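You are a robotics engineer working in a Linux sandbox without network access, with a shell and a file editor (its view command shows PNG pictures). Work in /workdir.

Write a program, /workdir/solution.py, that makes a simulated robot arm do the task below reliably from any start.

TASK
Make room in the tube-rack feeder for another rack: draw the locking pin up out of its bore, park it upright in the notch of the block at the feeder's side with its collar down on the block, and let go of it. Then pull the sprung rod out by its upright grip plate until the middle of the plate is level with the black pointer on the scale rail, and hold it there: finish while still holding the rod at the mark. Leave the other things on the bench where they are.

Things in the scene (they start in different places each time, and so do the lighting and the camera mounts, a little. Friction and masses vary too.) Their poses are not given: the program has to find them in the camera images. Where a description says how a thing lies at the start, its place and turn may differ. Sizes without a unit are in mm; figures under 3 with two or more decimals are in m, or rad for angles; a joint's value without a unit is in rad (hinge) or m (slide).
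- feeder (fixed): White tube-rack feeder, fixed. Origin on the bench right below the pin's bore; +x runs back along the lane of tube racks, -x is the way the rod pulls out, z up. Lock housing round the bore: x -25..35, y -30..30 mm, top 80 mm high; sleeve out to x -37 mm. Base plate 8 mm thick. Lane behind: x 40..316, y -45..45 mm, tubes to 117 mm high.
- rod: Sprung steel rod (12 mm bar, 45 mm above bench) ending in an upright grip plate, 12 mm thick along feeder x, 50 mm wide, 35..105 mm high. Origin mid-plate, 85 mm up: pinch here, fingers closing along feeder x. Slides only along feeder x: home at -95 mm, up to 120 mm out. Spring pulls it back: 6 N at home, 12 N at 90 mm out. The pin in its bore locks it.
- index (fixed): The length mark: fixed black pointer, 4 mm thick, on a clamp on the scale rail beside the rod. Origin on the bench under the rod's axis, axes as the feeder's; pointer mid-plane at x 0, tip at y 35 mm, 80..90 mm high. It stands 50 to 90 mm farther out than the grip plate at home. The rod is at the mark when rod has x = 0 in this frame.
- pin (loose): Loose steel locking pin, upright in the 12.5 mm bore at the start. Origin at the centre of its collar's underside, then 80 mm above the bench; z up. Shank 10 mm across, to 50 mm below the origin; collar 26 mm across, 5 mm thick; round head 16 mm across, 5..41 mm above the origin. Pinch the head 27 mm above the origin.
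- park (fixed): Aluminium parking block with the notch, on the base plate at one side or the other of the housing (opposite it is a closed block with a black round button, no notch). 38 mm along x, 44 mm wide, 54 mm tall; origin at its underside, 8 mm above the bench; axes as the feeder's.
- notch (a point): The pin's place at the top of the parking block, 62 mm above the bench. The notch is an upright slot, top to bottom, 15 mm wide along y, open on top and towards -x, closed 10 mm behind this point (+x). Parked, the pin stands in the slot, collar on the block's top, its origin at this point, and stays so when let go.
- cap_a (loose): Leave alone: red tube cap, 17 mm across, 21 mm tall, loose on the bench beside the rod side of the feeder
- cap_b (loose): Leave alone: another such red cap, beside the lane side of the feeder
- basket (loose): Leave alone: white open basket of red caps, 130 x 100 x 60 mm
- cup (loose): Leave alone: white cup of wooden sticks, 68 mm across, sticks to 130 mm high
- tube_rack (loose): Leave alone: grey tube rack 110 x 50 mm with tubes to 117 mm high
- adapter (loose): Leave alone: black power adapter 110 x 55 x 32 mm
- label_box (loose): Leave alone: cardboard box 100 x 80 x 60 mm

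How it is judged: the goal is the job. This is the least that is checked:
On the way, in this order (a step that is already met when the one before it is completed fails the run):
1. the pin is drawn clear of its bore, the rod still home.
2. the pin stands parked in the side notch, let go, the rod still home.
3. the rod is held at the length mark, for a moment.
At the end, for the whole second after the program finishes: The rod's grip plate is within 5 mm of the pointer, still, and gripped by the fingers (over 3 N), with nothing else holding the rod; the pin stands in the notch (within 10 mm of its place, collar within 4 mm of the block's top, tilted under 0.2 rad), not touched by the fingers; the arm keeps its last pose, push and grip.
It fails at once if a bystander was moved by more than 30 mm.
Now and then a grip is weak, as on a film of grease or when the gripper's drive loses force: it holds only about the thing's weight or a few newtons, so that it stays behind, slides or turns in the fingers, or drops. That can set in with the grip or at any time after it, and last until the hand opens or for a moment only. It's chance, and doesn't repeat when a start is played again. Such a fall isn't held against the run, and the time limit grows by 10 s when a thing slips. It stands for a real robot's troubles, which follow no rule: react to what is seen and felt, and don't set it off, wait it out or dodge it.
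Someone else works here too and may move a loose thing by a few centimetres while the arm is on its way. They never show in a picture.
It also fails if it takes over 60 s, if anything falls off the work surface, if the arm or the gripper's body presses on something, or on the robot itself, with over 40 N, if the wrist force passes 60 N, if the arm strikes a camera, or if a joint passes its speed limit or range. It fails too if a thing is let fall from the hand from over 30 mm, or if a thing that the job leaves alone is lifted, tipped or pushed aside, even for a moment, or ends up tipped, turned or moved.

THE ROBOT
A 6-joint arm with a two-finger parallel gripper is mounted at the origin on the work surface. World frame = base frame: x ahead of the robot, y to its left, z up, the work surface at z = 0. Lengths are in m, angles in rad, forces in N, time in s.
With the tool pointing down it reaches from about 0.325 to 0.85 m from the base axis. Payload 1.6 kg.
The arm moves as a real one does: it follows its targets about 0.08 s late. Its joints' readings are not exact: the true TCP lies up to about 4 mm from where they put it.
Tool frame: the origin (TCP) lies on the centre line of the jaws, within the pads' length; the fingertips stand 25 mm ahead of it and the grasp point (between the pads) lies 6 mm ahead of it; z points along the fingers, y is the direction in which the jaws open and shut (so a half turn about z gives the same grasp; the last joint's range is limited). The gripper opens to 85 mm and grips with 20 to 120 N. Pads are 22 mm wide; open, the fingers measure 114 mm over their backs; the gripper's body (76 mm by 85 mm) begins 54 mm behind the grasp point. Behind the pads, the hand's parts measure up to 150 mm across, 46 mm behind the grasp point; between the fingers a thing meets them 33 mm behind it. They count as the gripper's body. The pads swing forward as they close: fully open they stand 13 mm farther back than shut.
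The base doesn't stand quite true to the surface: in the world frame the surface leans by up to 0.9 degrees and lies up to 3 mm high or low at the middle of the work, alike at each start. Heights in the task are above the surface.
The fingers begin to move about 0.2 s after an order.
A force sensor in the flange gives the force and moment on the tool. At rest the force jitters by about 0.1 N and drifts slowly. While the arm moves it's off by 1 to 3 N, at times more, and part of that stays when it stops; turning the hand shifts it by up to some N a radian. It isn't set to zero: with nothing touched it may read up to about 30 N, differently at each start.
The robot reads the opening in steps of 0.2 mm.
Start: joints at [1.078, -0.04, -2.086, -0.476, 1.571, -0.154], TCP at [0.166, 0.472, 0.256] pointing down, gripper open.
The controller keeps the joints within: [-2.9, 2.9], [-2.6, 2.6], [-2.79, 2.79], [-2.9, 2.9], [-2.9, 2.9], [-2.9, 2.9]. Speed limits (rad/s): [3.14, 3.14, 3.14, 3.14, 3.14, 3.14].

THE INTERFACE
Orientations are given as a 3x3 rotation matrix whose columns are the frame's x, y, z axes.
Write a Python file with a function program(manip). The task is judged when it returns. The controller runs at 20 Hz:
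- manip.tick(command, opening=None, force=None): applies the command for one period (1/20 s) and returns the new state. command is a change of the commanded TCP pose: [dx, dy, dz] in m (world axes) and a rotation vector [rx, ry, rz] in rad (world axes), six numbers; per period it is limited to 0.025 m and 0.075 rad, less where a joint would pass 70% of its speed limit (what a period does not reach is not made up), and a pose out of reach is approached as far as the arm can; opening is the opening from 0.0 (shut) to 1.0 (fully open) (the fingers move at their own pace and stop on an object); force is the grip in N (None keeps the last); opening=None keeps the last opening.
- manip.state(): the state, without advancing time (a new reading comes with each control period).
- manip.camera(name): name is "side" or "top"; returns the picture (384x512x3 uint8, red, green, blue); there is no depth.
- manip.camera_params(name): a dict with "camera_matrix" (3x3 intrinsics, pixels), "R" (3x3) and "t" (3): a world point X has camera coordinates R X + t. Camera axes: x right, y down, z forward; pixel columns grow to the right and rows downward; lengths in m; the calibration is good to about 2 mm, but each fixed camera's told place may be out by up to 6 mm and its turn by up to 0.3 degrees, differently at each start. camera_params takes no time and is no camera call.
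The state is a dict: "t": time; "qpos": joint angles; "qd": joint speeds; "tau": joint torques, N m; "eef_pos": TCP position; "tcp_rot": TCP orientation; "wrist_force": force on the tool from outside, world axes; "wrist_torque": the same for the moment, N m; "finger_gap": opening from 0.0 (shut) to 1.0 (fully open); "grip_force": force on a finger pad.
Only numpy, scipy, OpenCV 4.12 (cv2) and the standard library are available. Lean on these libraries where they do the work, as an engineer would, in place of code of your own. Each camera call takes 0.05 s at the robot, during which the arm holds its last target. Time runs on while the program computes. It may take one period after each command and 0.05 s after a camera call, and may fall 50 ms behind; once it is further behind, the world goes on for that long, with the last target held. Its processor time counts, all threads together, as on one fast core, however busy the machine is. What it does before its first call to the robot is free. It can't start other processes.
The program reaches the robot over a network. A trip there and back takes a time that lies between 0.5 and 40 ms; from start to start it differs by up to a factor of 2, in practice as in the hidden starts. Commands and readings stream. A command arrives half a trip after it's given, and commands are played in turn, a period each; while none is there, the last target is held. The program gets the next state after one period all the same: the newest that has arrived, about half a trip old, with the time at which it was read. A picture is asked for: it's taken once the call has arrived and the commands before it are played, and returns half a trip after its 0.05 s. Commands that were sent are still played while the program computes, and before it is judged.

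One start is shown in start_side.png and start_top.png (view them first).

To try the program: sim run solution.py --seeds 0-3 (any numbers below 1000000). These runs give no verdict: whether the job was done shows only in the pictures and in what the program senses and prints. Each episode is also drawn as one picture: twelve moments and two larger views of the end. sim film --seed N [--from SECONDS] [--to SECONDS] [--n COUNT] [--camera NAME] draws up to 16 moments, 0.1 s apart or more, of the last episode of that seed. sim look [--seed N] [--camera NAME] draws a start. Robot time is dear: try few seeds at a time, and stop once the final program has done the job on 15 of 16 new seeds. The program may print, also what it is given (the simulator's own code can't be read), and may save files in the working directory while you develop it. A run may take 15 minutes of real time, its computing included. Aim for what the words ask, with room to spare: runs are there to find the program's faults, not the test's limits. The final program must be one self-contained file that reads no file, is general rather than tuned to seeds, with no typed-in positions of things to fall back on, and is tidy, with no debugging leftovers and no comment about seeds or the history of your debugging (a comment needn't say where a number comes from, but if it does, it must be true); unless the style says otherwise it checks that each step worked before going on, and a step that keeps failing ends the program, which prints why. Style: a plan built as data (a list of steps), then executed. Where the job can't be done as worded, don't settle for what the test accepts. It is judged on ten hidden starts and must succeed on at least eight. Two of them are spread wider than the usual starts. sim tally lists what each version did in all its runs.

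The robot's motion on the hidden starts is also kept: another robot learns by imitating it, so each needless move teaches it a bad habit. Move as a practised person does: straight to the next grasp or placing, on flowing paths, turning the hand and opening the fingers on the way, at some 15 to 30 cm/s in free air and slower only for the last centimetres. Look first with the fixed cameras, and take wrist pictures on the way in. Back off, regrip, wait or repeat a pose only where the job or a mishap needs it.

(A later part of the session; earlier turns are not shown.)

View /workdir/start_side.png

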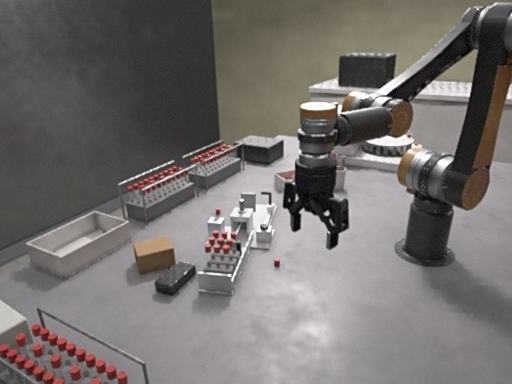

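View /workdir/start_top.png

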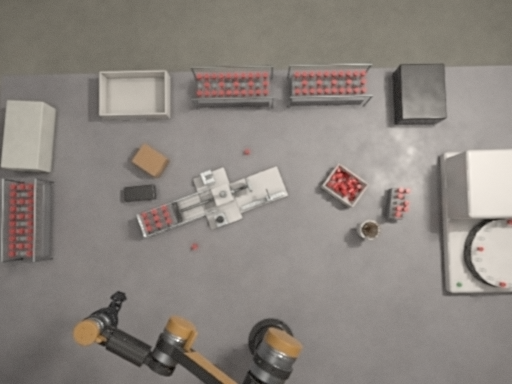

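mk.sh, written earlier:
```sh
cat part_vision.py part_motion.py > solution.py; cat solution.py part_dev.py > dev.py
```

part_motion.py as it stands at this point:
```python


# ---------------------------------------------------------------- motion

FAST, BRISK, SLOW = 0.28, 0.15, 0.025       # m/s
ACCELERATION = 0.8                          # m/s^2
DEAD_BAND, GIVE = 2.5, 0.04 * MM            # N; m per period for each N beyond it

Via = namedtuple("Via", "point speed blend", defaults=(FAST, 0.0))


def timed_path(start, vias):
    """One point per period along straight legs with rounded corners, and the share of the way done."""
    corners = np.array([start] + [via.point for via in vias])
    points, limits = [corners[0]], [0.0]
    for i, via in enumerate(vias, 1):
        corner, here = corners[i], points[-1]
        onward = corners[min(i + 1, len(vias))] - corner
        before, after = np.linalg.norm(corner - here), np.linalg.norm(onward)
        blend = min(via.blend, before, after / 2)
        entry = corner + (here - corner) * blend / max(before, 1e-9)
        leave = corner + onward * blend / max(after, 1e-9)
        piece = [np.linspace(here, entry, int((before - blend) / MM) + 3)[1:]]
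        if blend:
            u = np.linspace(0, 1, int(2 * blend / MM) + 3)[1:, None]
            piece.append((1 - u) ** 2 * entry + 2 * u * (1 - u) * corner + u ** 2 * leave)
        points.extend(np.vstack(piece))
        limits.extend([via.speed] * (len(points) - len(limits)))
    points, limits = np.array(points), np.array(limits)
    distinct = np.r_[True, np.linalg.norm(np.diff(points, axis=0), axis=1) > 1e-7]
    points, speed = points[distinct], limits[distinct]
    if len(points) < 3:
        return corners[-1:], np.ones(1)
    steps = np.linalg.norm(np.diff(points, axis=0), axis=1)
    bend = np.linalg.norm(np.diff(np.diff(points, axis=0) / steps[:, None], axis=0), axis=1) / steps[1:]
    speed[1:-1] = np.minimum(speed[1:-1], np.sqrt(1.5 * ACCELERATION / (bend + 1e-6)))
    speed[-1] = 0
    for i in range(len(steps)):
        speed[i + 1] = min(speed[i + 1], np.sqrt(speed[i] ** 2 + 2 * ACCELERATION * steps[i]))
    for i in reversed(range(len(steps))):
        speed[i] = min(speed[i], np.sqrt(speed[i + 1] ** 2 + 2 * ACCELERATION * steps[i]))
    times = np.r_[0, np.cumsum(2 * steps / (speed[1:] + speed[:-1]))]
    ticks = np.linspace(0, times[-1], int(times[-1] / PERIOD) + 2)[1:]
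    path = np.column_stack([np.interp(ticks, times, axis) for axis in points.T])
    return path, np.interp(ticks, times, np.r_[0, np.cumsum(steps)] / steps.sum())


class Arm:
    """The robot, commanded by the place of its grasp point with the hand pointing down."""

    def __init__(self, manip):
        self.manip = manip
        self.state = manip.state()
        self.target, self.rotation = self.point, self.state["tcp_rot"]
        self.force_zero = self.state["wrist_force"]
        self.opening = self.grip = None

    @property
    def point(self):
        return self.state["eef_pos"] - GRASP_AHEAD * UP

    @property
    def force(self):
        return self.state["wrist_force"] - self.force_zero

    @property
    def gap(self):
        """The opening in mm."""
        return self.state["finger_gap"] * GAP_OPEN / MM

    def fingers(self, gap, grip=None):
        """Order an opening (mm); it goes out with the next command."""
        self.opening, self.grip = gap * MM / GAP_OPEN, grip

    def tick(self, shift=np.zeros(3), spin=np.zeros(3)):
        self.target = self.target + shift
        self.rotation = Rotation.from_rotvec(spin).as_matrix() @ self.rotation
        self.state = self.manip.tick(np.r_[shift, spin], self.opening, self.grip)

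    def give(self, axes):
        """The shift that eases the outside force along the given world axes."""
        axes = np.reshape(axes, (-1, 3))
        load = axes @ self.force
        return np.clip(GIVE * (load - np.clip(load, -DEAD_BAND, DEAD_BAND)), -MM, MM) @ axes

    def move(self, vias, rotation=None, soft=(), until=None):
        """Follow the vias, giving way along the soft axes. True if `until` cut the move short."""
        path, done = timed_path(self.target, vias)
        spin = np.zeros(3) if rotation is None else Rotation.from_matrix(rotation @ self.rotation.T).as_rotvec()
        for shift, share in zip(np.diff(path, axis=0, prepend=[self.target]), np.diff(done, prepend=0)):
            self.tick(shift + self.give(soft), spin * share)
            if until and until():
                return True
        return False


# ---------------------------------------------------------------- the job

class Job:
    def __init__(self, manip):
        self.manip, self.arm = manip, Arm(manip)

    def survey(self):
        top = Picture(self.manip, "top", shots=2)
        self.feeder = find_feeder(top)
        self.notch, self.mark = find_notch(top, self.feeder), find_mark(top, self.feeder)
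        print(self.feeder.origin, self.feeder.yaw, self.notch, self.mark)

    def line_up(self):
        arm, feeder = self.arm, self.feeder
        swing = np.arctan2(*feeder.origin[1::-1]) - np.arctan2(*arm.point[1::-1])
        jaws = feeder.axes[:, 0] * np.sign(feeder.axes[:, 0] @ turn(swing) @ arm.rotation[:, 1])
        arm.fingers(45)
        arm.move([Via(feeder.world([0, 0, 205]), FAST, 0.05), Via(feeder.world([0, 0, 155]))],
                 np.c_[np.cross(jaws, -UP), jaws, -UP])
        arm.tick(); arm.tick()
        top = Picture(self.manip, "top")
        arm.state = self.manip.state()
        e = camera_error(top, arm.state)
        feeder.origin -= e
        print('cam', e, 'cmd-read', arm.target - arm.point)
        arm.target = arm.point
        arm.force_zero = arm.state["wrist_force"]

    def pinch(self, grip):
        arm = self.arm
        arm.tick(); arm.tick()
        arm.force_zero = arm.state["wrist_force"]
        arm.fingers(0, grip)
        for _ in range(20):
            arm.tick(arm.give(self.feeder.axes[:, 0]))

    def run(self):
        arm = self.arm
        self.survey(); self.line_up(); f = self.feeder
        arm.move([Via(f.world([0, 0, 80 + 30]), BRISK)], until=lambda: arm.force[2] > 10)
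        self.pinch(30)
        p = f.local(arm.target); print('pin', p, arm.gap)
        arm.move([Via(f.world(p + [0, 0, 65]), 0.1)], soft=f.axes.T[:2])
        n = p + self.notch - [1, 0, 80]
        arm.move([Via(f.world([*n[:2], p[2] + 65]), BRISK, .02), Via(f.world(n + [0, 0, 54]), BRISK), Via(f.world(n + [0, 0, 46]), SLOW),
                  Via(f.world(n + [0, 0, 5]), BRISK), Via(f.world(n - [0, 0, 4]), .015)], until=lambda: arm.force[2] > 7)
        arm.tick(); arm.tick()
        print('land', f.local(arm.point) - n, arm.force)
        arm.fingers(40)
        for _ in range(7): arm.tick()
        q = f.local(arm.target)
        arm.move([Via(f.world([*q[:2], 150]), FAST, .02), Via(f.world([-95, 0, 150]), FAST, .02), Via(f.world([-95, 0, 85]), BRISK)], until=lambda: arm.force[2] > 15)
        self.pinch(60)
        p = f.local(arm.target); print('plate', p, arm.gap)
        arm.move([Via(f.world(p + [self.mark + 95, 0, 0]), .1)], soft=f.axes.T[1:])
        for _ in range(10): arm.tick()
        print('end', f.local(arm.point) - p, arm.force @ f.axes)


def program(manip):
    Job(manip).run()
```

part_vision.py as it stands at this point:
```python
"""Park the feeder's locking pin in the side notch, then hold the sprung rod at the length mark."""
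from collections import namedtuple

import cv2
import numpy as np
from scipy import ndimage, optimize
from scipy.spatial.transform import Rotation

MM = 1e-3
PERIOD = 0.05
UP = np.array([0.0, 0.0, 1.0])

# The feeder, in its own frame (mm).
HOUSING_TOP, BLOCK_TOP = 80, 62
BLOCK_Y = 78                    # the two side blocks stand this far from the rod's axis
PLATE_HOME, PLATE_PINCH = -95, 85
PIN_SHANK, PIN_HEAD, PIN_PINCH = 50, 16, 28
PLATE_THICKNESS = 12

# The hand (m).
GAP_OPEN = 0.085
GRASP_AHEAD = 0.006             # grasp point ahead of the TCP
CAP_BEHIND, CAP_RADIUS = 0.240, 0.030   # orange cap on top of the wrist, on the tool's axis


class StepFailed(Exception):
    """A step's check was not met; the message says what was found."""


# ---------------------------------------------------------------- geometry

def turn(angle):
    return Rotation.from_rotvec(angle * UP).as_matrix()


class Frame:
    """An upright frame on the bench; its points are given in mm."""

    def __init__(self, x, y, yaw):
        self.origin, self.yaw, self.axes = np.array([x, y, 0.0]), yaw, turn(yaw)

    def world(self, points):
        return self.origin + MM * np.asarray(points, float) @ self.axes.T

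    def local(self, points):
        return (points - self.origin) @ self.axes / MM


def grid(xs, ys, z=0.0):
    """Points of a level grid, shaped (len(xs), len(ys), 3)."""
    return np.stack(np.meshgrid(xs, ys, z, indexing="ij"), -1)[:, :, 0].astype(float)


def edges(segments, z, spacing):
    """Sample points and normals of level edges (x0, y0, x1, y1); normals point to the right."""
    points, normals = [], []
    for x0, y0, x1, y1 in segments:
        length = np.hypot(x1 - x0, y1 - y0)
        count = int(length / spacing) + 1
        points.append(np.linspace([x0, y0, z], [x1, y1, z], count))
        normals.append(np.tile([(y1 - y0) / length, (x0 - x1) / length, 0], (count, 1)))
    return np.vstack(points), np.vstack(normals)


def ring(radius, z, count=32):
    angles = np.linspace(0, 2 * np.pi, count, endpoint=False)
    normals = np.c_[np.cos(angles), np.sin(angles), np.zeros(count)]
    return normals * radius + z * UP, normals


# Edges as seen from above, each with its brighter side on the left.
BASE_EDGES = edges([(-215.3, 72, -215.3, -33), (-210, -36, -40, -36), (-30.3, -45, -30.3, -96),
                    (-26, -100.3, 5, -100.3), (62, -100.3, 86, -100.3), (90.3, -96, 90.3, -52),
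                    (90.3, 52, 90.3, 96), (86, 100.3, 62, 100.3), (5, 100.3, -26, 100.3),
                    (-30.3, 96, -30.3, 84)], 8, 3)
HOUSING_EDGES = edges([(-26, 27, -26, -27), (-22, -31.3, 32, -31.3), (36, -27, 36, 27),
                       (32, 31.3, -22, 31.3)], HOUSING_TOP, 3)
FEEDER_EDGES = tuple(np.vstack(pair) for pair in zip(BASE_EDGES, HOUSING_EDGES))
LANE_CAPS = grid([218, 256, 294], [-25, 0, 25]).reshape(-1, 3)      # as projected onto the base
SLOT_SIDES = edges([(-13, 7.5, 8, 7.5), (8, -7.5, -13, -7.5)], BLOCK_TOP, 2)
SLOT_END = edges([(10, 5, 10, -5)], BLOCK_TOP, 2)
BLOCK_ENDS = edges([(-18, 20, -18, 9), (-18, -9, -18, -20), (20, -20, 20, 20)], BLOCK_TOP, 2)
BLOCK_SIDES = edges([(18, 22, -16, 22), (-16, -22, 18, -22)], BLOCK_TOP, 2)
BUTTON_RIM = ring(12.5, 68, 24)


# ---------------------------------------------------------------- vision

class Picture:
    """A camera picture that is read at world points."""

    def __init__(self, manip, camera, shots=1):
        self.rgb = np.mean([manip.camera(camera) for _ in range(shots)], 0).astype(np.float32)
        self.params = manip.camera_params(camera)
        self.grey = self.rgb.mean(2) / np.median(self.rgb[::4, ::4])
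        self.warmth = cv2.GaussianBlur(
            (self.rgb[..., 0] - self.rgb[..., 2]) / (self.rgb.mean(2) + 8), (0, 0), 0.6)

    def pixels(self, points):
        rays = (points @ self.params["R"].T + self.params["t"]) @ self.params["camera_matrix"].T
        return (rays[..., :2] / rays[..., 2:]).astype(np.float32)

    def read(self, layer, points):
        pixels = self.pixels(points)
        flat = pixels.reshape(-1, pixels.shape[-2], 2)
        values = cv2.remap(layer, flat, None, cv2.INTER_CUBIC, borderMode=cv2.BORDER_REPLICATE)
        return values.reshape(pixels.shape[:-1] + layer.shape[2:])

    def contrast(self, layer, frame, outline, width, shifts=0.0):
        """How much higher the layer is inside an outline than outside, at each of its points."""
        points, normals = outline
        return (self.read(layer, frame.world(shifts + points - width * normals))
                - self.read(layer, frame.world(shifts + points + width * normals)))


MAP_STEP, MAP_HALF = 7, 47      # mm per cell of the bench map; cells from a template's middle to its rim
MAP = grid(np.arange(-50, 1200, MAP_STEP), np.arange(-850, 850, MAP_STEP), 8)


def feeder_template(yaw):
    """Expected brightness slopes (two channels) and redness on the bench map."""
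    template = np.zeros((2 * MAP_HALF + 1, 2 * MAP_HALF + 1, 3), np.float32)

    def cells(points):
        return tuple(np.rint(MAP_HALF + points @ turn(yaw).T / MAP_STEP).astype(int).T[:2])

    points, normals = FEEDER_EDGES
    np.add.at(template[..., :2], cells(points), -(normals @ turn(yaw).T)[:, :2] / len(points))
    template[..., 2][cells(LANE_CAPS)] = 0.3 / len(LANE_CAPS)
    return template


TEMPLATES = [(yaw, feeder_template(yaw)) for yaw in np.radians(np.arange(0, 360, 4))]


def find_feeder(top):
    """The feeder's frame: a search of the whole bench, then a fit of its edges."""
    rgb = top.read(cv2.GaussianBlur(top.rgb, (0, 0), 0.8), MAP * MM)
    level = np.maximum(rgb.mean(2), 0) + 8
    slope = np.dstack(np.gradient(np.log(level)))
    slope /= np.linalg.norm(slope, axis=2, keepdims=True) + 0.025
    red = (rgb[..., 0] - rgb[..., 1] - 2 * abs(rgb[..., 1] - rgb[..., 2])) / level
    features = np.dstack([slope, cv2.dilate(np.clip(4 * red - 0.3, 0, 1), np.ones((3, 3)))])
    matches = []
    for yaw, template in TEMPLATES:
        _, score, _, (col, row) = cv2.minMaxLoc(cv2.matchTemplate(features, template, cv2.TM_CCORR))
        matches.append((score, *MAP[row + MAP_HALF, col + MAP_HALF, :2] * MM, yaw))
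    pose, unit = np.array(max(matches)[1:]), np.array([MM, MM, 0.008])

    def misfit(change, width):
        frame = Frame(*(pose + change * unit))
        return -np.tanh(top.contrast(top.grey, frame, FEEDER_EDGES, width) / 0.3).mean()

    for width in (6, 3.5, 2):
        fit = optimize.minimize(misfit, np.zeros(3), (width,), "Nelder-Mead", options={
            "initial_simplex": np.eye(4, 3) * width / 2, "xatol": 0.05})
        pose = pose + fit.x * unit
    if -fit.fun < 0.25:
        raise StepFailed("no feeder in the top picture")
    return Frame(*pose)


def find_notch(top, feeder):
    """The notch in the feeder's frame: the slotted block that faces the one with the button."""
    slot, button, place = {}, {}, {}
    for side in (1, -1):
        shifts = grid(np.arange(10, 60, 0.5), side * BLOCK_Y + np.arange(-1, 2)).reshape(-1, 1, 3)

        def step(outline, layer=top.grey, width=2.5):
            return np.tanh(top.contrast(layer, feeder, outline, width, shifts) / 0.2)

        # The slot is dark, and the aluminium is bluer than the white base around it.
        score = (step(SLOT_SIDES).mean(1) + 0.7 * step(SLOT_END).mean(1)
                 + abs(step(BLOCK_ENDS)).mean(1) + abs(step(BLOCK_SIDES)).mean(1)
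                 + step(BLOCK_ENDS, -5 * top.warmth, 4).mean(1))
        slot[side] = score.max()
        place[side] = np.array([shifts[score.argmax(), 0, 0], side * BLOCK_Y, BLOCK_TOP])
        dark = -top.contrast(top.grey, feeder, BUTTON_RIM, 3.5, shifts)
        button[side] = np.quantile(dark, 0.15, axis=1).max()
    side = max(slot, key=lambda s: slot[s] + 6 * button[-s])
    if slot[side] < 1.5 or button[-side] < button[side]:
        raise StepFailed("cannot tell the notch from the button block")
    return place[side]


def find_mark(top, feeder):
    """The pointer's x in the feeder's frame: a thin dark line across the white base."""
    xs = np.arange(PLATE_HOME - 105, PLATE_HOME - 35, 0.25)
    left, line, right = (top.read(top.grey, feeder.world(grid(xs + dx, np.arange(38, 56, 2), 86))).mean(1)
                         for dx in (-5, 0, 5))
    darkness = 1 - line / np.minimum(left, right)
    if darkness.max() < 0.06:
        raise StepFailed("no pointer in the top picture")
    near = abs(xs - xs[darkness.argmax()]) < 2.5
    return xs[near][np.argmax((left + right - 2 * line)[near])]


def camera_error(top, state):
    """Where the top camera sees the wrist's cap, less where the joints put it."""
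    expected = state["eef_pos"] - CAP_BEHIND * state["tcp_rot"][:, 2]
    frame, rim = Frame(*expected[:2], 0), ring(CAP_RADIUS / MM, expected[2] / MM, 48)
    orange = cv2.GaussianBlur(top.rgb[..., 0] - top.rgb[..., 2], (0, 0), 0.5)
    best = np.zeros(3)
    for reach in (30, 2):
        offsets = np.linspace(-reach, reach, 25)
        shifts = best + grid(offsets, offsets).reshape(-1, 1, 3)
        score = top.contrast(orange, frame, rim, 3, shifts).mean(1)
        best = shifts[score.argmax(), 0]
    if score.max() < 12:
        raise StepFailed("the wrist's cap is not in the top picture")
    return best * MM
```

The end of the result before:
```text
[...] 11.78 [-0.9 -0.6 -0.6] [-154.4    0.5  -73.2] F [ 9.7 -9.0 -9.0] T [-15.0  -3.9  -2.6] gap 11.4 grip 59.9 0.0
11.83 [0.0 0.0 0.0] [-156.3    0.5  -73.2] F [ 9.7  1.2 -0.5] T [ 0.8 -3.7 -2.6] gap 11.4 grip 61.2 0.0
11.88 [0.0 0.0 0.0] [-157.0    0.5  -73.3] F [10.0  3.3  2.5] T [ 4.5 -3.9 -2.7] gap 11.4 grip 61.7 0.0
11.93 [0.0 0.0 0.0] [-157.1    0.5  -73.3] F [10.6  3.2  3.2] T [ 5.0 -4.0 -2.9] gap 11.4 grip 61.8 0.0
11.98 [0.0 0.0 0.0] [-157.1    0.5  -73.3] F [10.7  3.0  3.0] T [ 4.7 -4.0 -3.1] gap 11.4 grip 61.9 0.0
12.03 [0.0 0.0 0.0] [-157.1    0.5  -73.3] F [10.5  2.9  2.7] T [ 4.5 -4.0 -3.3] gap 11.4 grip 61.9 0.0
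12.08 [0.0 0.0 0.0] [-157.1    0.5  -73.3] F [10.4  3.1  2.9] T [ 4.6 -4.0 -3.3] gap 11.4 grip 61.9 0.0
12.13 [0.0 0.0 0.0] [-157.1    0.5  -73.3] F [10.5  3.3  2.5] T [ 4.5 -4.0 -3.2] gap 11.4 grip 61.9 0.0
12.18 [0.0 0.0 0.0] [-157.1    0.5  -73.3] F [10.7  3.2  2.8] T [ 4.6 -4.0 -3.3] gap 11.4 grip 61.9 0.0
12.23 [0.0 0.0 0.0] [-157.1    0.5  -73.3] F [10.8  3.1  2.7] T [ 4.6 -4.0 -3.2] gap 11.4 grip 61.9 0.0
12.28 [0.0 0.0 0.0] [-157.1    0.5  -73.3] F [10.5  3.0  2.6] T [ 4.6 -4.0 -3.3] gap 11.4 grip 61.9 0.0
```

```bash
cd /workdir; cat > part_cal.py <<'E'

def program(manip):
    import pickle
    np.set_printoptions(precision=4, suppress=True)
    j = Job(manip); arm = j.arm; j.survey(); raw = j.feeder.origin.copy(); j.line_up(); f = j.feeder
    hov = manip.state(); img = manip.camera('top')
    def wait(n):
        for _ in range(n): arm.tick()
    def probe(d, lim=6):
        arm.move([Via(arm.target + d * .012, .012)], until=lambda: -arm.force @ d > lim)
        wait(3); return arm.point - d * (-arm.force @ d) * 0, arm.force @ d
    res = []
    for k in (0, 1):
        arm.move([Via(f.world([0, 0, 110]), BRISK)]); wait(3); arm.force_zero = arm.state['wrist_force']
        arm.fingers(0, 25); wait(12); d = f.axes[:, k]
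        arm.move([Via(arm.target + UP * .002, .02)])
        a, fa = probe(d); b, fb = probe(-d); c = (a + b) / 2
        res.append(f.local(c)[k]); print(k, f.local(a), f.local(b), fa, fb)
        arm.move([Via(arm.target + d * ((c - arm.point) @ d), .03)]); arm.fingers(45); wait(7)
        if k == 0:
            arm.move([Via(f.world([0, 0, 150]), BRISK)]); R = turn(np.pi / 2) @ arm.rotation
            for _ in range(25): arm.tick(spin=UP * np.pi / 50)
    arm.move([Via(f.world([0, 0, 150]), BRISK)]); arm.fingers(0, 25); wait(10); arm.force_zero = arm.state['wrist_force']
    arm.move([Via(f.world([0, 0, 130]), .01)], until=lambda: arm.force[2] > 4); wait(2)
    print('tip z', arm.point[2] * 1e3 - 19 - 121, 'pin local', res, 'world', f.axes[:2, :2] @ res)
    pickle.dump(dict(raw=raw, yaw=f.yaw, true=f.world([*res, 0]), hov=hov, img=img, par=manip.camera_params('top'), z=arm.point[2]), open('logs/c_%d.pkl' % (raw[0] * 1e5), 'wb'))
E
cat solution.py part_cal.py > cal.py; sim run cal.py --seeds 9,12,18,20,8
```

```bash
cd /workdir; cat > tp.py <<'E'
import pickle,sys,numpy as np,cv2
import part_vision as S
class M:
    def __init__(s,im,p): s.im=im;s.p=p
    def camera(s,n): return s.im
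    def camera_params(s,n): return s.p
if __name__=='__main__':
  rows=[]
  for k in sys.argv[1:]:
    L=pickle.load(open('logs/r_%s.pkl'%k,'rb')); P=[S.Picture(M(im,L['par'][n]),n) for n,im,_ in L['pics']]
    f=S.find_feeder(P[0]); G=S.grid(np.arange(-230,220,.5),np.arange(110,-110,-.5),62).transpose(1,0,2)
    n=S.find_notch(P[0],f); u=P[-1].pixels(f.world(n)).astype(int)
    rows.append(np.hstack([P[-2].read(P[-2].rgb,f.world(G)),cv2.resize(P[-1].rgb[u[1]-44:u[1]+44,u[0]-60:u[0]+90],None,fx=5,fy=5,interpolation=cv2.INTER_CUBIC)]))
  cv2.imwrite('z.png',np.clip(np.vstack(rows)[...,::-1],0,255).astype(np.uint8))
E
python3 tp.py 237688 466807
```

View /workdir/z.png

```text
seed 9: ran (14.85 s, 0.4 s of it while the program computed)
  peaks (forces smoothed over 0.04 s; joint_speed as a share of its limit): {'wrist_N': 12.53, 'joint_speed': 0.4}
  printed:
    [0.6028 0.1033 0.    ] 1.765673304749722 [ 25.5 -78.   62. ] -156.5
    cam [0.0058 0.0042 0.    ] cmd-read [-0.0001  0.0001 -0.0027]
    0 [  0.4377   0.5319 109.3961] [ -3.0763   0.0984 110.5699] -6.044208336281026 -8.147754288242608
    1 [  2.5405   1.7064 112.0254] [  2.5815  -2.151  109.379 ] -9.923097705332642 -12.39935775068352
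    tip z 2.540456252890465 pin local [np.float64(-1.3193106422667822), np.float64(-0.22228867872975971)] world [ 0.4736 -1.2513]
seed 12: ran (14.85 s, 0.4 s of it while the program computed)
  peaks (forces smoothed over 0.04 s; joint_speed as a share of its limit): {'wrist_N': 21.14, 'joint_speed': 0.4}
  printed:
    [0.4873 0.1949 0.    ] 1.2887494849850887 [42.5 78.  62. ] -170.5
    cam [-0.0012  0.0043  0.    ] cmd-read [-0.0003 -0.0002 -0.0026]
    0 [ -0.087    0.4835 109.6007] [ -3.9872   1.3538 112.3353] -8.978258731037995 -9.91580132062532
    1 [  0.7251   2.1124 112.091 ] [  2.0615  -1.509  109.5917] -9.140230662795215 -10.120919712946598
    tip z 1.3787391471358035 pin local [np.float64(-2.0371236134424713), np.float64(0.30167749563270196)] world [-0.8567 -1.8727]
seed 18: ran (15.21 s, 0.41 s of it while the program computed)
  peaks (forces smoothed over 0.04 s; joint_speed as a share of its limit): {'wrist_N': 16.98, 'joint_speed': 0.4}
  printed:
    [0.5298 0.0234 0.    ] 1.2140960794709994 [34. 78. 62.] -146.0
    cam [-0.0007  0.0052  0.    ] cmd-read [ 0.0002 -0.     -0.0026]
    0 [ -0.1436   0.4853 109.5749] [ -4.0225   0.8955 111.7667] -9.574058637599897 -9.957547727788652
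    1 [  1.1891   1.122  111.8847] [  2.4009  -2.5728 109.4967] -9.26341939580334 -15.052164625331768
    tip z 1.957793186448015 pin local [np.float64(-2.0830464801640054), np.float64(-0.7253801203820238)] world [-0.0476 -2.2052]
seed 20: ran (15.37 s, 0.41 s of it while the program computed)
  peaks (forces smoothed over 0.04 s; joint_speed as a share of its limit): {'wrist_N': 10.53, 'joint_speed': 0.4}
  printed:
    [ 0.5708 -0.0846  0.    ] 1.5646961397272028 [ 32. -78.  62.] -169.75
    cam [-0.0018 -0.0033  0.    ] cmd-read [ 0.0005 -0.0001 -0.0027]
    0 [  1.6711   0.2828 110.0432] [ -1.9761  -0.4269 110.8738] -7.243363574737897 -8.503029882199083
    1 [  2.238    1.0171 111.944 ] [  1.6124  -2.6751 109.5528] -8.9303924695815 -9.425796709660498
    tip z 2.5123879232004356 pin local [np.float64(-0.15245741483459066), np.float64(-0.8290153837231135)] world [ 0.8281 -0.1575]
seed 8: ran (15.25 s, 0.4 s of it while the program computed)
  peaks (forces smoothed over 0.04 s; joint_speed as a share of its limit): {'wrist_N': 25.7, 'joint_speed': 0.4}
  printed:
    [0.5521 0.2049 0.    ] 1.7750811501635593 [ 29.5 -78.   62. ] -148.75
    cam [-0.0012 -0.0012  0.    ] cmd-read [-0.0004 -0.     -0.0027]
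    0 [  1.0345   0.6467 109.2401] [ -2.6549   0.6225 111.0089] -7.421248941368891 -8.532892215896743
    1 [  1.0665   4.9953 112.0755] [  1.7367  -2.2719 111.3064] -8.373666429492749 -18.486547890283624
    tip z 1.8731012638163236 pin local [np.float64(-0.8101930711761206), np.float64(1.3616880754699792)] world [-1.169  -1.0696]
seed 8 drawn, picture: /workdir/pics/film_35_8.png
seed 9 drawn, picture: /workdir/pics/film_35_9.png
seed 12 drawn, picture: /workdir/pics/film_35_12.png
seed 18 drawn, picture: /workdir/pics/film_35_18.png
seed 20 drawn, picture: /workdir/pics/film_35_20.png
5 run
```

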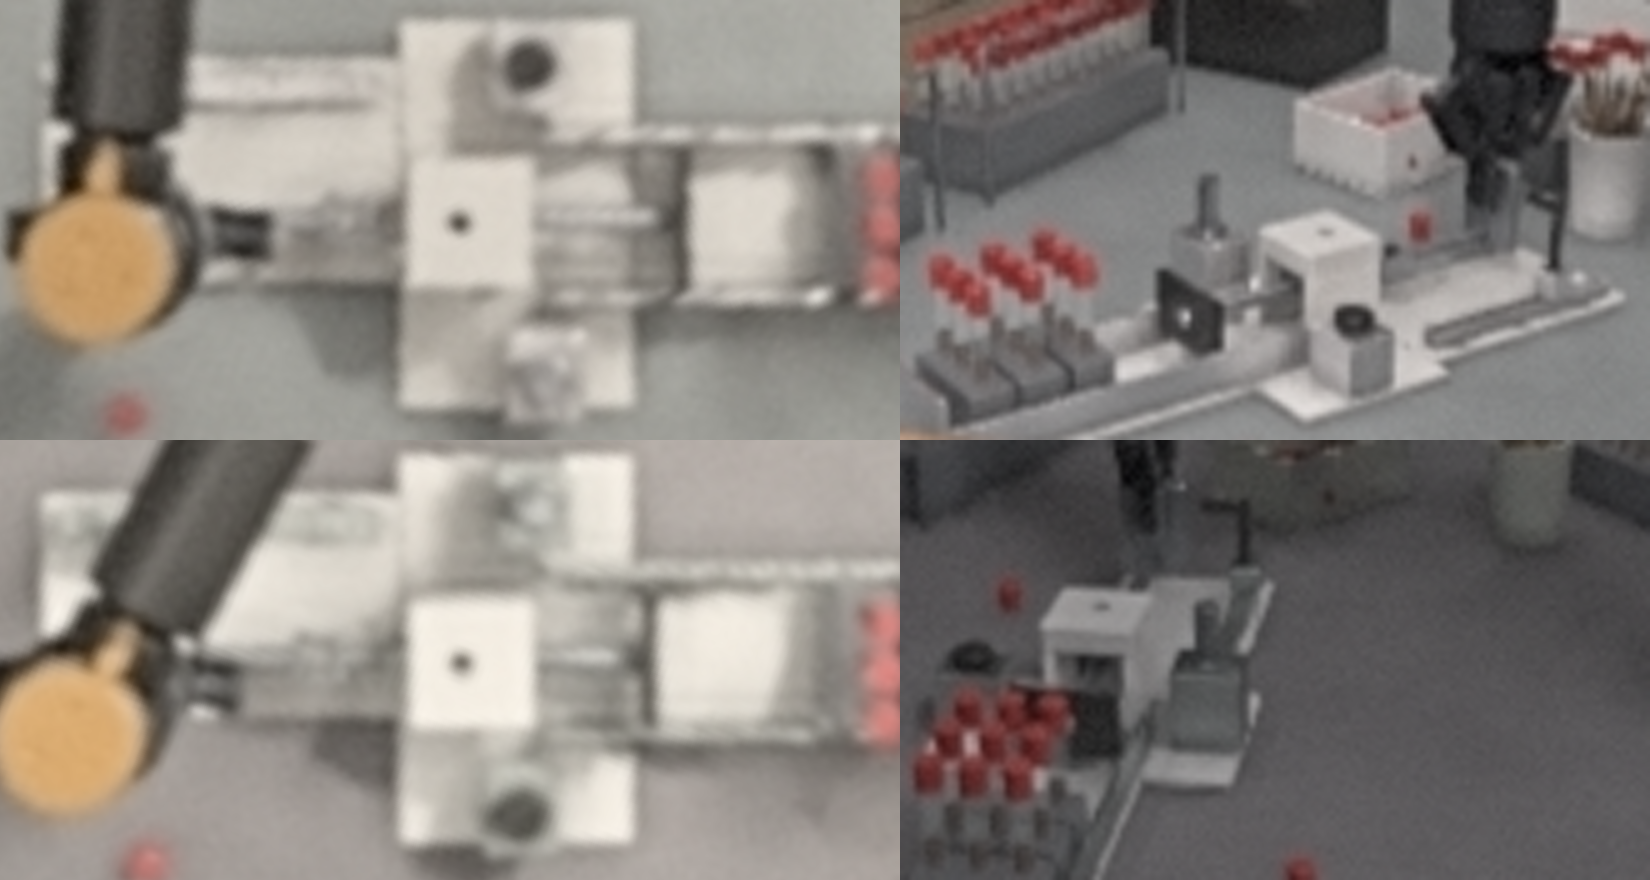

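```bash
cd /workdir; python3 - <<'E'
s=open('part_motion.py').read()
s=s[:s.index('class Arm:')]
s=s.replace('''FAST, BRISK, SLOW = 0.28, 0.15, 0.025       # m/s
ACCELERATION = 0.8                          # m/s^2
DEAD_BAND, GIVE = 2.5, 0.04 * MM            # N; m per period for each N beyond it
''','''FAST, BRISK, STEADY, SLOW = 0.28, 0.18, 0.10, 0.025     # m/s
ACCELERATION = 0.8                  # m/s^2
DEAD_BAND = 2.0                     # N of outside force that the hand does not give way to
GIVE, STIFF_GIVE = 0.04 * MM, 0.012 * MM    # m per period and N beyond it, on soft and stiff contacts
TRIM_GAIN = 0.25                    # share of a position error that is steered out per period
STILL = np.zeros(3)
''')
s+='''class Arm:
    """The robot, commanded by the place of its grasp point."""

    def __init__(self, manip):
        self.manip = manip
        self.state = manip.state()
        self.target, self.rotation = self.point, self.state["tcp_rot"]
        self.recent = deque([self.target], maxlen=4)
        self.route = deque()
        self.opening = self.grip = None
        self.tare()

    @property
    def point(self):
        return self.state["eef_pos"] + GRASP_AHEAD * self.state["tcp_rot"][:, 2]

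    @property
    def force(self):
        return self.state["wrist_force"] - self.force_zero

    @property
    def gap(self):
        """The opening in mm."""
        return self.state["finger_gap"] * GAP_OPEN / MM

    def tare(self):
        self.force_zero = self.state["wrist_force"]

    def fingers(self, gap, grip=None):
        """Order an opening (mm); it goes out with the next command."""
        self.opening, self.grip = gap * MM / GAP_OPEN, grip

    def tick(self, shift=STILL, spin=STILL, steer=()):
        """One period. Along `steer` axes on which the target rests, the arm's lag and sag are trimmed out."""
        axes = np.reshape(steer, (-1, 3))
        self.recent.append(self.target + shift)
        resting = np.ptp(self.recent @ axes.T, axis=0) < 2 * MM
        trim = TRIM_GAIN * (resting * (axes @ (self.recent[0] - self.point))) @ axes
        turned = Rotation.from_rotvec(spin).as_matrix() @ self.rotation
        command = shift + trim - GRASP_AHEAD * (turned - self.rotation)[:, 2]
        self.target, self.rotation = self.target + shift, turned
        self.state = self.manip.tick(np.r_[command, spin], self.opening, self.grip)

    def give(self, axes, rate):
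        """The shift that eases the outside force along the given axes."""
        axes = np.reshape(axes, (-1, 3))
        load = axes @ self.force
        return np.clip(rate * (load - np.clip(load, -DEAD_BAND, DEAD_BAND)), -MM, MM) @ axes

    def plan(self, vias, rotation=None):
        """Lay a route through the vias, turning the hand on the way."""
        path, done = timed_path(self.target, vias)
        spin = STILL if rotation is None else Rotation.from_matrix(rotation @ self.rotation.T).as_rotvec()
        self.route = deque(zip(np.diff(path, axis=0, prepend=[self.target]),
                               np.diff(done, prepend=0)[:, None] * spin))

    def follow(self, until=None, soft=(), rate=GIVE, steer=()):
        """Go on along the route, giving way on the soft axes. True if `until` was met on the way."""
        while self.route:
            shift, spin = self.route.popleft()
            self.tick(shift + self.give(soft, rate), spin, steer)
            if until and until():
                return True
        return False

    def move(self, vias, rotation=None, **how):
        self.plan(vias, rotation)
        return self.follow(**how)

    def stay(self, periods, **how):
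        self.route = deque([(STILL, STILL)] * periods)
        return self.follow(**how)


# ---------------------------------------------------------------- the job

READY_GAP = 42                      # mm, fingers open for the next grasp
PIN_GRIP, PLATE_GRIP = 22, 40       # N
TRAVEL_HEIGHT = 152                 # mm of the grasp point: the fingertips clear the pin and the plate
DRAW_HEIGHT = PIN_SHANK + 32        # mm: the tip clears the housing even if the pin has slid in the pads
SLOT_SEARCH = [(-1, 0), (-4, 3.5), (-4, -3.5), (-4, 7), (-4, -7), (-4, 10.5), (-4, -10.5)]   # mm


class Job:
    """The steps of the job and what they have found out. Each step checks its own result."""

    def __init__(self, manip):
        self.manip, self.arm = manip, Arm(manip)
        self.feeder = self.notch = self.mark = self.first_look = None
        self.pin_hold = None        # grasp point less the pin's origin, feeder frame
        self.plate_home = None      # grasp point on the plate with the rod at home
        self.slot_tries = 0

    @property
    def hand(self):
        """The grasp point in the feeder's frame."""
        return self.feeder.local(self.arm.point)

    @property
    def across(self):
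        return self.feeder.axes.T[:2]

    def via(self, point, speed=FAST, blend=0):
        return Via(self.feeder.world(point), speed, blend * MM)

    def over(self, place, height):
        """Vias up to the height, and across to above the place."""
        x, y, z = self.feeder.local(self.arm.target)
        return [self.via([x, y, max(z, height)], FAST, 25), self.via([*place[:2], height], FAST, 25)]

    def holds(self, thickness):
        return abs(self.arm.gap - thickness) < 3

    def open_hand(self):
        arm = self.arm
        arm.fingers(READY_GAP)
        if arm.gap < READY_GAP - 12 and not arm.stay(
                20, until=lambda: arm.gap > READY_GAP - 12, soft=self.feeder.axes.T, rate=STIFF_GIVE):
            raise StepFailed("the fingers do not open")

    def pinch(self, vias, thickness, grip, name):
        """Come down around a thing and close on it, letting it centre the hand. Returns where the hand stood."""
        arm = self.arm
        self.open_hand()
        arm.tare()
        if arm.move(vias, steer=self.across, until=lambda: arm.force[2] > 12):
            arm.move([Via(arm.point + 0.03 * UP, BRISK)])
            raise StepFailed(f"the fingers met something on the way down to the {name}")
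        arm.fingers(0, grip)
        arm.stay(4, steer=self.across)
        arm.tare()
        arm.stay(10, steer=self.across, until=lambda: arm.gap < thickness + 14)
        stood = self.hand
        arm.stay(3)
        for _ in range(20):
            arm.tick(arm.give(self.across[0], GIVE) + arm.give(self.feeder.axes.T[1:], STIFF_GIVE))
            if abs(arm.force @ self.across[0]) < 4:
                break
        if not self.holds(thickness):
            raise StepFailed(f"the fingers closed to {arm.gap:.0f} mm and not on the {name}")
        return stood

    def survey(self):
        top = Picture(self.manip, "top", shots=2)
        self.feeder = find_feeder(top)
        self.notch, self.mark = find_notch(top, self.feeder), find_mark(top, self.feeder)
        self.first_look = top
        print(self.feeder.origin, self.feeder.yaw, self.notch, self.mark)

    def line_up(self):
        """Go to just above the pin, and tie the top camera to the arm by the cap on the wrist."""
        arm, feeder = self.arm, self.feeder
        swing = np.arctan2(*feeder.origin[1::-1]) - np.arctan2(*arm.point[1::-1])
        jaws = self.across[0] * np.sign(self.across[0] @ turn(swing) @ arm.rotation[:, 1])
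        arm.fingers(READY_GAP)
        arm.move([self.via([0, 0, TRAVEL_HEIGHT + 45], FAST, 70), self.via([0, 0, TRAVEL_HEIGHT + 5])],
                 np.c_[np.cross(UP, jaws), jaws, -UP])
        arm.stay(2)
        top = Picture(self.manip, "top")
        arm.state = self.manip.state()
        self.seen_feeder = feeder
        self.feeder = Frame(*(feeder.origin - camera_error(top, arm.state))[:2], feeder.yaw)
        arm.target = arm.point
        self.manip.camera("side")

    def pinch_pin(self):
        stood = self.pinch([self.via([0, 0, HOUSING_TOP + 62], BRISK, 8),
                            self.via([0, 0, HOUSING_TOP + PIN_PINCH], BRISK)], PIN_HEAD, PIN_GRIP, "pin")
        self.pin_hold = np.array([self.hand[0], stood[1], stood[2] - HOUSING_TOP])
        print('pin', stood, self.hand)

    def pin_place(self):
        return self.hand - self.pin_hold

    def slot_vias(self):
        """Down into the slot: slowly where the tip enters it and where the collar lands."""
        seat = self.notch + [*SLOT_SEARCH[self.slot_tries], 0] + self.pin_hold
        return [self.via(seat + rise * UP, speed) for rise, speed in
                [(PIN_SHANK + 4, BRISK), (PIN_SHANK - 3, SLOW), (4, STEADY), (-7, SLOW)]]

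    def draw_pin(self):
        arm = self.arm
        top = HOUSING_TOP + self.pin_hold[2] + DRAW_HEIGHT
        x, y, _ = self.feeder.local(arm.target)
        down = self.slot_vias()
        arm.plan([self.via([x, y, top + 8], BRISK, 22),
                  self.via([*self.feeder.local(down[0].point)[:2], top], FAST, 25)] + down)
        arm.follow(soft=self.across, until=lambda: not self.holds(PIN_HEAD) or arm.force[2] < -25
                   or self.feeder.local(arm.target)[2] > top - 16)
        if not self.holds(PIN_HEAD):
            raise StepFailed("the pin slipped out of the fingers and stayed in its bore")
        if arm.force[2] < -25:
            raise StepFailed("the pin is stuck in its bore")

    def seat_pin(self):
        """Carry on along the route until the collar is felt to land on the block."""
        arm = self.arm

        def stopped():
            return not self.holds(PIN_HEAD) or arm.force[2] > 6 or np.hypot(*arm.force[:2]) > 15

        def in_slot():
            return self.pin_place()[2] < BLOCK_TOP + PIN_SHANK - 4

        arm.follow(steer=self.across, until=lambda: stopped() or in_slot())
        print('enter', self.pin_place() - self.notch, arm.force)
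        if not stopped():
            arm.follow(soft=self.across, until=stopped)
        rise = self.pin_place()[2] - BLOCK_TOP
        print('land', self.pin_place() - self.notch, arm.force)
        if not self.holds(PIN_HEAD):
            raise StepFailed("the pin slipped out of the fingers", resume=Job.look_for_pin)
        if rise > 33:
            self.slot_tries = (self.slot_tries + 1) % len(SLOT_SEARCH)
            down = self.slot_vias()
            height = self.hand[2] + 6
            arm.move([Via(arm.point + 6 * MM * UP, STEADY)])
            arm.plan([self.via([*self.feeder.local(down[0].point)[:2], height], STEADY, 2),
                      down[1]._replace(speed=SLOW)] + down[2:])
            raise StepFailed("the pin missed the slot")

    def release_pin(self):
        self.open_hand()

    def pinch_plate(self):
        place = [PLATE_HOME + self.pin_hold[0], 0, PLATE_PINCH]
        self.pinch(self.over(place, TRAVEL_HEIGHT) + [self.via(place, BRISK)], PLATE_THICKNESS, PLATE_GRIP, "plate")
        self.plate_home = self.hand
        print('plate', self.hand, self.arm.force @ self.feeder.axes)
        self.manip.camera("top"); self.manip.camera("side")

    def pull_rod(self):
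        arm = self.arm
        goal = self.plate_home[0] + self.mark - PLATE_HOME
        guided = dict(soft=self.feeder.axes.T[1:], rate=STIFF_GIVE)

        def slack():
            return not self.holds(PLATE_THICKNESS) or arm.state["grip_force"] < PLATE_GRIP / 3

        def trouble():
            return slack() or np.linalg.norm(arm.force) > 35

        def to(x, speed):
            return [self.via([x, *self.feeder.local(arm.target)[1:]], speed)]

        if not arm.move(to(goal, STEADY), until=trouble, **guided):
            arm.stay(20, steer=self.across[0], until=lambda: trouble() or abs(self.hand[0] - goal) < 0.7, **guided)
            if not trouble():
                arm.stay(4, until=trouble)
        print('end', self.hand[0] - goal, arm.force @ self.feeder.axes, arm.gap, arm.state['grip_force'])
        if trouble() or abs(self.hand[0] - goal) > 2.5:
            why = "the grip on the plate went slack" if slack() else "the rod does not come to the mark"
            arm.move(to(self.plate_home[0], STEADY), **guided)
            raise StepFailed(why)

    def look_for_pin(self):
        arm = self.arm
        arm.fingers(READY_GAP)
        arm.move(self.over([PLATE_HOME, 0], TRAVEL_HEIGHT + 20))
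        arm.stay(3)


# A step that fails is taken up again from `resume`, unless the failure names another step.
Step = namedtuple("Step", "name action resume tries")
PLAN = [
    Step("find the feeder, its notch and its mark", Job.survey, Job.survey, 3),
    Step("line up over the pin", Job.line_up, Job.line_up, 3),
    Step("pinch the pin", Job.pinch_pin, Job.pinch_pin, 3),
    Step("draw the pin", Job.draw_pin, Job.pinch_pin, 4),
    Step("seat the pin in the notch", Job.seat_pin, Job.seat_pin, len(SLOT_SEARCH)),
    Step("let go of the pin", Job.release_pin, Job.release_pin, 2),
    Step("look", Job.look_for_pin, Job.release_pin, 2),
    Step("pinch the grip plate", Job.pinch_plate, Job.pinch_plate, 3),
    Step("pull the rod to the mark and hold it", Job.pull_rod, Job.pinch_plate, 4),
]


def program(manip):
    job, failures = Job(manip), Counter()
    order = [step.action for step in PLAN]
    index = 0
    while index < len(PLAN):
        step = PLAN[index]
        try:
            step.action(job)
            index += 1 + (step.action is Job.release_pin)
        except StepFailed as failure:
            failures[step.name] += 1
            print(f"{job.arm.state['t']:.1f} s, {step.name}: {failure}")
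            if failures[step.name] >= step.tries:
                print(f"Stopped: could not {step.name}.")
                return
            index = order.index(failure.resume or step.resume)
    print("Done: the pin is parked and the rod is held at the mark.")
'''
open('part_motion.py','w').write(s)
v=open('part_vision.py').read()
v=v.replace('from collections import namedtuple','from collections import Counter, deque, namedtuple')
v=v.replace('''says what was found."""
''','''says what was found."""

    def __init__(self, message, resume=None):
        super().__init__(message)
        self.resume = resume
''')
v=v.replace('PLATE_HOME, PLATE_PINCH = -95, 85\nPIN_SHANK, PIN_HEAD, PIN_PINCH = 50, 16, 28\nPLATE_THICKNESS = 12','PLATE_HOME, PLATE_THICKNESS = -95, 12\nPIN_SHANK, PIN_HEAD = 50, 16\nPLATE_PINCH, PIN_PINCH = 87, 30     # a little high, so that the fingertips clear the bar and the collar')
open('part_vision.py','w').write(v)
E
sh mk.sh; sim run dev.py --seeds 2-7 | grep -v drawn
```

```text
seed 2: ran (15.07 s, 0.41 s of it while the program computed)
  peaks (forces smoothed over 0.04 s; joint_speed as a share of its limit): {'wrist_N': 21.66, 'joint_speed': 0.23}
  printed:
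    [ 0.5387 -0.0654  0.    ] 1.219967134995455 [ 34.5 -78.   62. ] -162.5
    pin [ -1.0971  -0.2307 108.92  ] [ -0.8738  -0.2573 109.0397]
    5.3 s, draw the pin: the pin slipped out of the fingers and stayed in its bore
    pin [  1.4589   0.644  109.1826] [ -0.6444  -0.0732 109.4741]
    enter [-4.4715 -1.0493 45.3348] [-0.2051  0.4066  0.2549]
    land [-2.5558 -1.2671  0.9574] [-1.3322  0.5123 11.0797]
    plate [-97.5616   0.2656  86.0731] [-3.8965  6.1422  5.7377]
    end -0.18846415850666176 [10.7886 -0.3713  0.2669] 11.412295081967214 42.53946840763092
    Done: the pin is parked and the rod is held at the mark.
    key 124568
seed 3: ran (11.97 s, 0.4 s of it while the program computed)
  peaks (forces smoothed over 0.04 s; joint_speed as a share of its limit): {'wrist_N': 13.59, 'joint_speed': 0.21}
  printed:
    [0.4882 0.0832 0.    ] 1.6130562520968545 [ 34. -78.  62.] -181.5
    pin [ -0.1795   0.1238 108.8214] [ -0.247   -0.0845 108.8689]
    enter [-0.7707  0.1954 45.0753] [0.1585 0.2385 0.429 ]
    land [-0.5141  0.6154  0.5742] [-2.3941 -0.6781  6.5931]
    plate [-95.0511  -0.0722  86.4046] [0.319  3.4266 3.15  ]
    end 0.03873044368461365 [12.3544  1.5171  3.1212] 11.412295081967214 44.8147577047348
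    Done: the pin is parked and the rod is held at the mark.
    key 324189
seed 4: ran (12.47 s, 0.41 s of it while the program computed)
  peaks (forces smoothed over 0.04 s; joint_speed as a share of its limit): {'wrist_N': 16.56, 'joint_speed': 0.23}
  printed:
    [0.5551 0.0018 0.    ] 1.2039733655962175 [42. 78. 62.] -159.75
    pin [ -0.829   -0.0078 108.7639] [  0.1023   0.1147 108.7664]
    enter [-2.5544 -0.7857 45.2212] [-0.106  -0.4745 -0.2768]
    land [-1.6087 -0.6982 -0.9121] [-3.1477 -0.444  11.6954]
    plate [-96.1019  -0.107   86.3788] [-3.6431  8.2587 11.3331]
    end -0.024573854170967024 [10.9089 -1.9459  1.9075] 11.64519906323185 41.0362046957016
    Done: the pin is parked and the rod is held at the mark.
    key 330146
seed 5: ran (12.23 s, 0.41 s of it while the program computed)
  peaks (forces smoothed over 0.04 s; joint_speed as a share of its limit): {'wrist_N': 26.65, 'joint_speed': 0.26}
  printed:
    [0.5769 0.1727 0.    ] 1.3728464090715575 [ 33.5 -78.   62. ] -183.75
    pin [ -0.5432  -0.1691 108.6813] [ -0.4392  -0.4014 108.779 ]
    enter [-0.6406  0.3197 45.1374] [0.2544 0.4523 0.706 ]
    land [-0.4536 -0.1172  0.7282] [-1.1463  0.024   9.8476]
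    plate [-96.843    0.0748  86.3321] [-2.8864  4.1804  7.1609]
    end -0.0778284220151022 [11.7153 -1.5966  1.9444] 11.64519906323185 42.05263316631317
    Done: the pin is parked and the rod is held at the mark.
    key 310327
seed 6: ran (11.63 s, 0.39 s of it while the program computed)
  peaks (forces smoothed over 0.04 s; joint_speed as a share of its limit): {'wrist_N': 23.29, 'joint_speed': 0.22}
  printed:
    [0.5159 0.0896 0.    ] 1.4492758379623611 [ 25. -78.  62.] -145.5
    pin [ -0.7106  -0.0744 108.7411] [ -0.5013  -0.202  108.8357]
    enter [-0.8166  0.1315 44.8042] [0.1409 0.1201 0.7238]
    land [-0.7758 -0.3887  0.6751] [-3.6947 -0.4374 11.9515]
    plate [-94.9091  -0.0316  86.4116] [-0.4082 -0.8805  0.7629]
    end 0.17599276761893634 [9.8811 0.946  2.9834] 11.412295081967214 44.559178948402405
    Done: the pin is parked and the rod is held at the mark.
    key 84989
seed 7: ran (13.14 s, 0.39 s of it while the program computed)
  peaks (forces smoothed over 0.04 s; joint_speed as a share of its limit): {'wrist_N': 19.15, 'joint_speed': 0.21}
  printed:
    [ 0.6101 -0.0294  0.    ] 1.3303789799161887 [40.5 78.  62. ] -173.75
    pin [ -2.2164  -0.1785 108.5863] [  0.0027  -0.0966 108.692 ]
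    enter [-3.3918 -0.3314 45.2448] [-0.5679  0.5485  1.1046]
    land [-1.7704  0.0542 -2.5708] [-1.7604  0.2122  6.7538]
    plate [-96.4289   0.0269  86.5323] [-3.8355  4.3959  8.415 ]
    end -0.33892258933641983 [11.2979  0.4314  3.0165] 11.64519906323185 45.64801633358002
    Done: the pin is parked and the rod is held at the mark.
    key 278043
6 run
```

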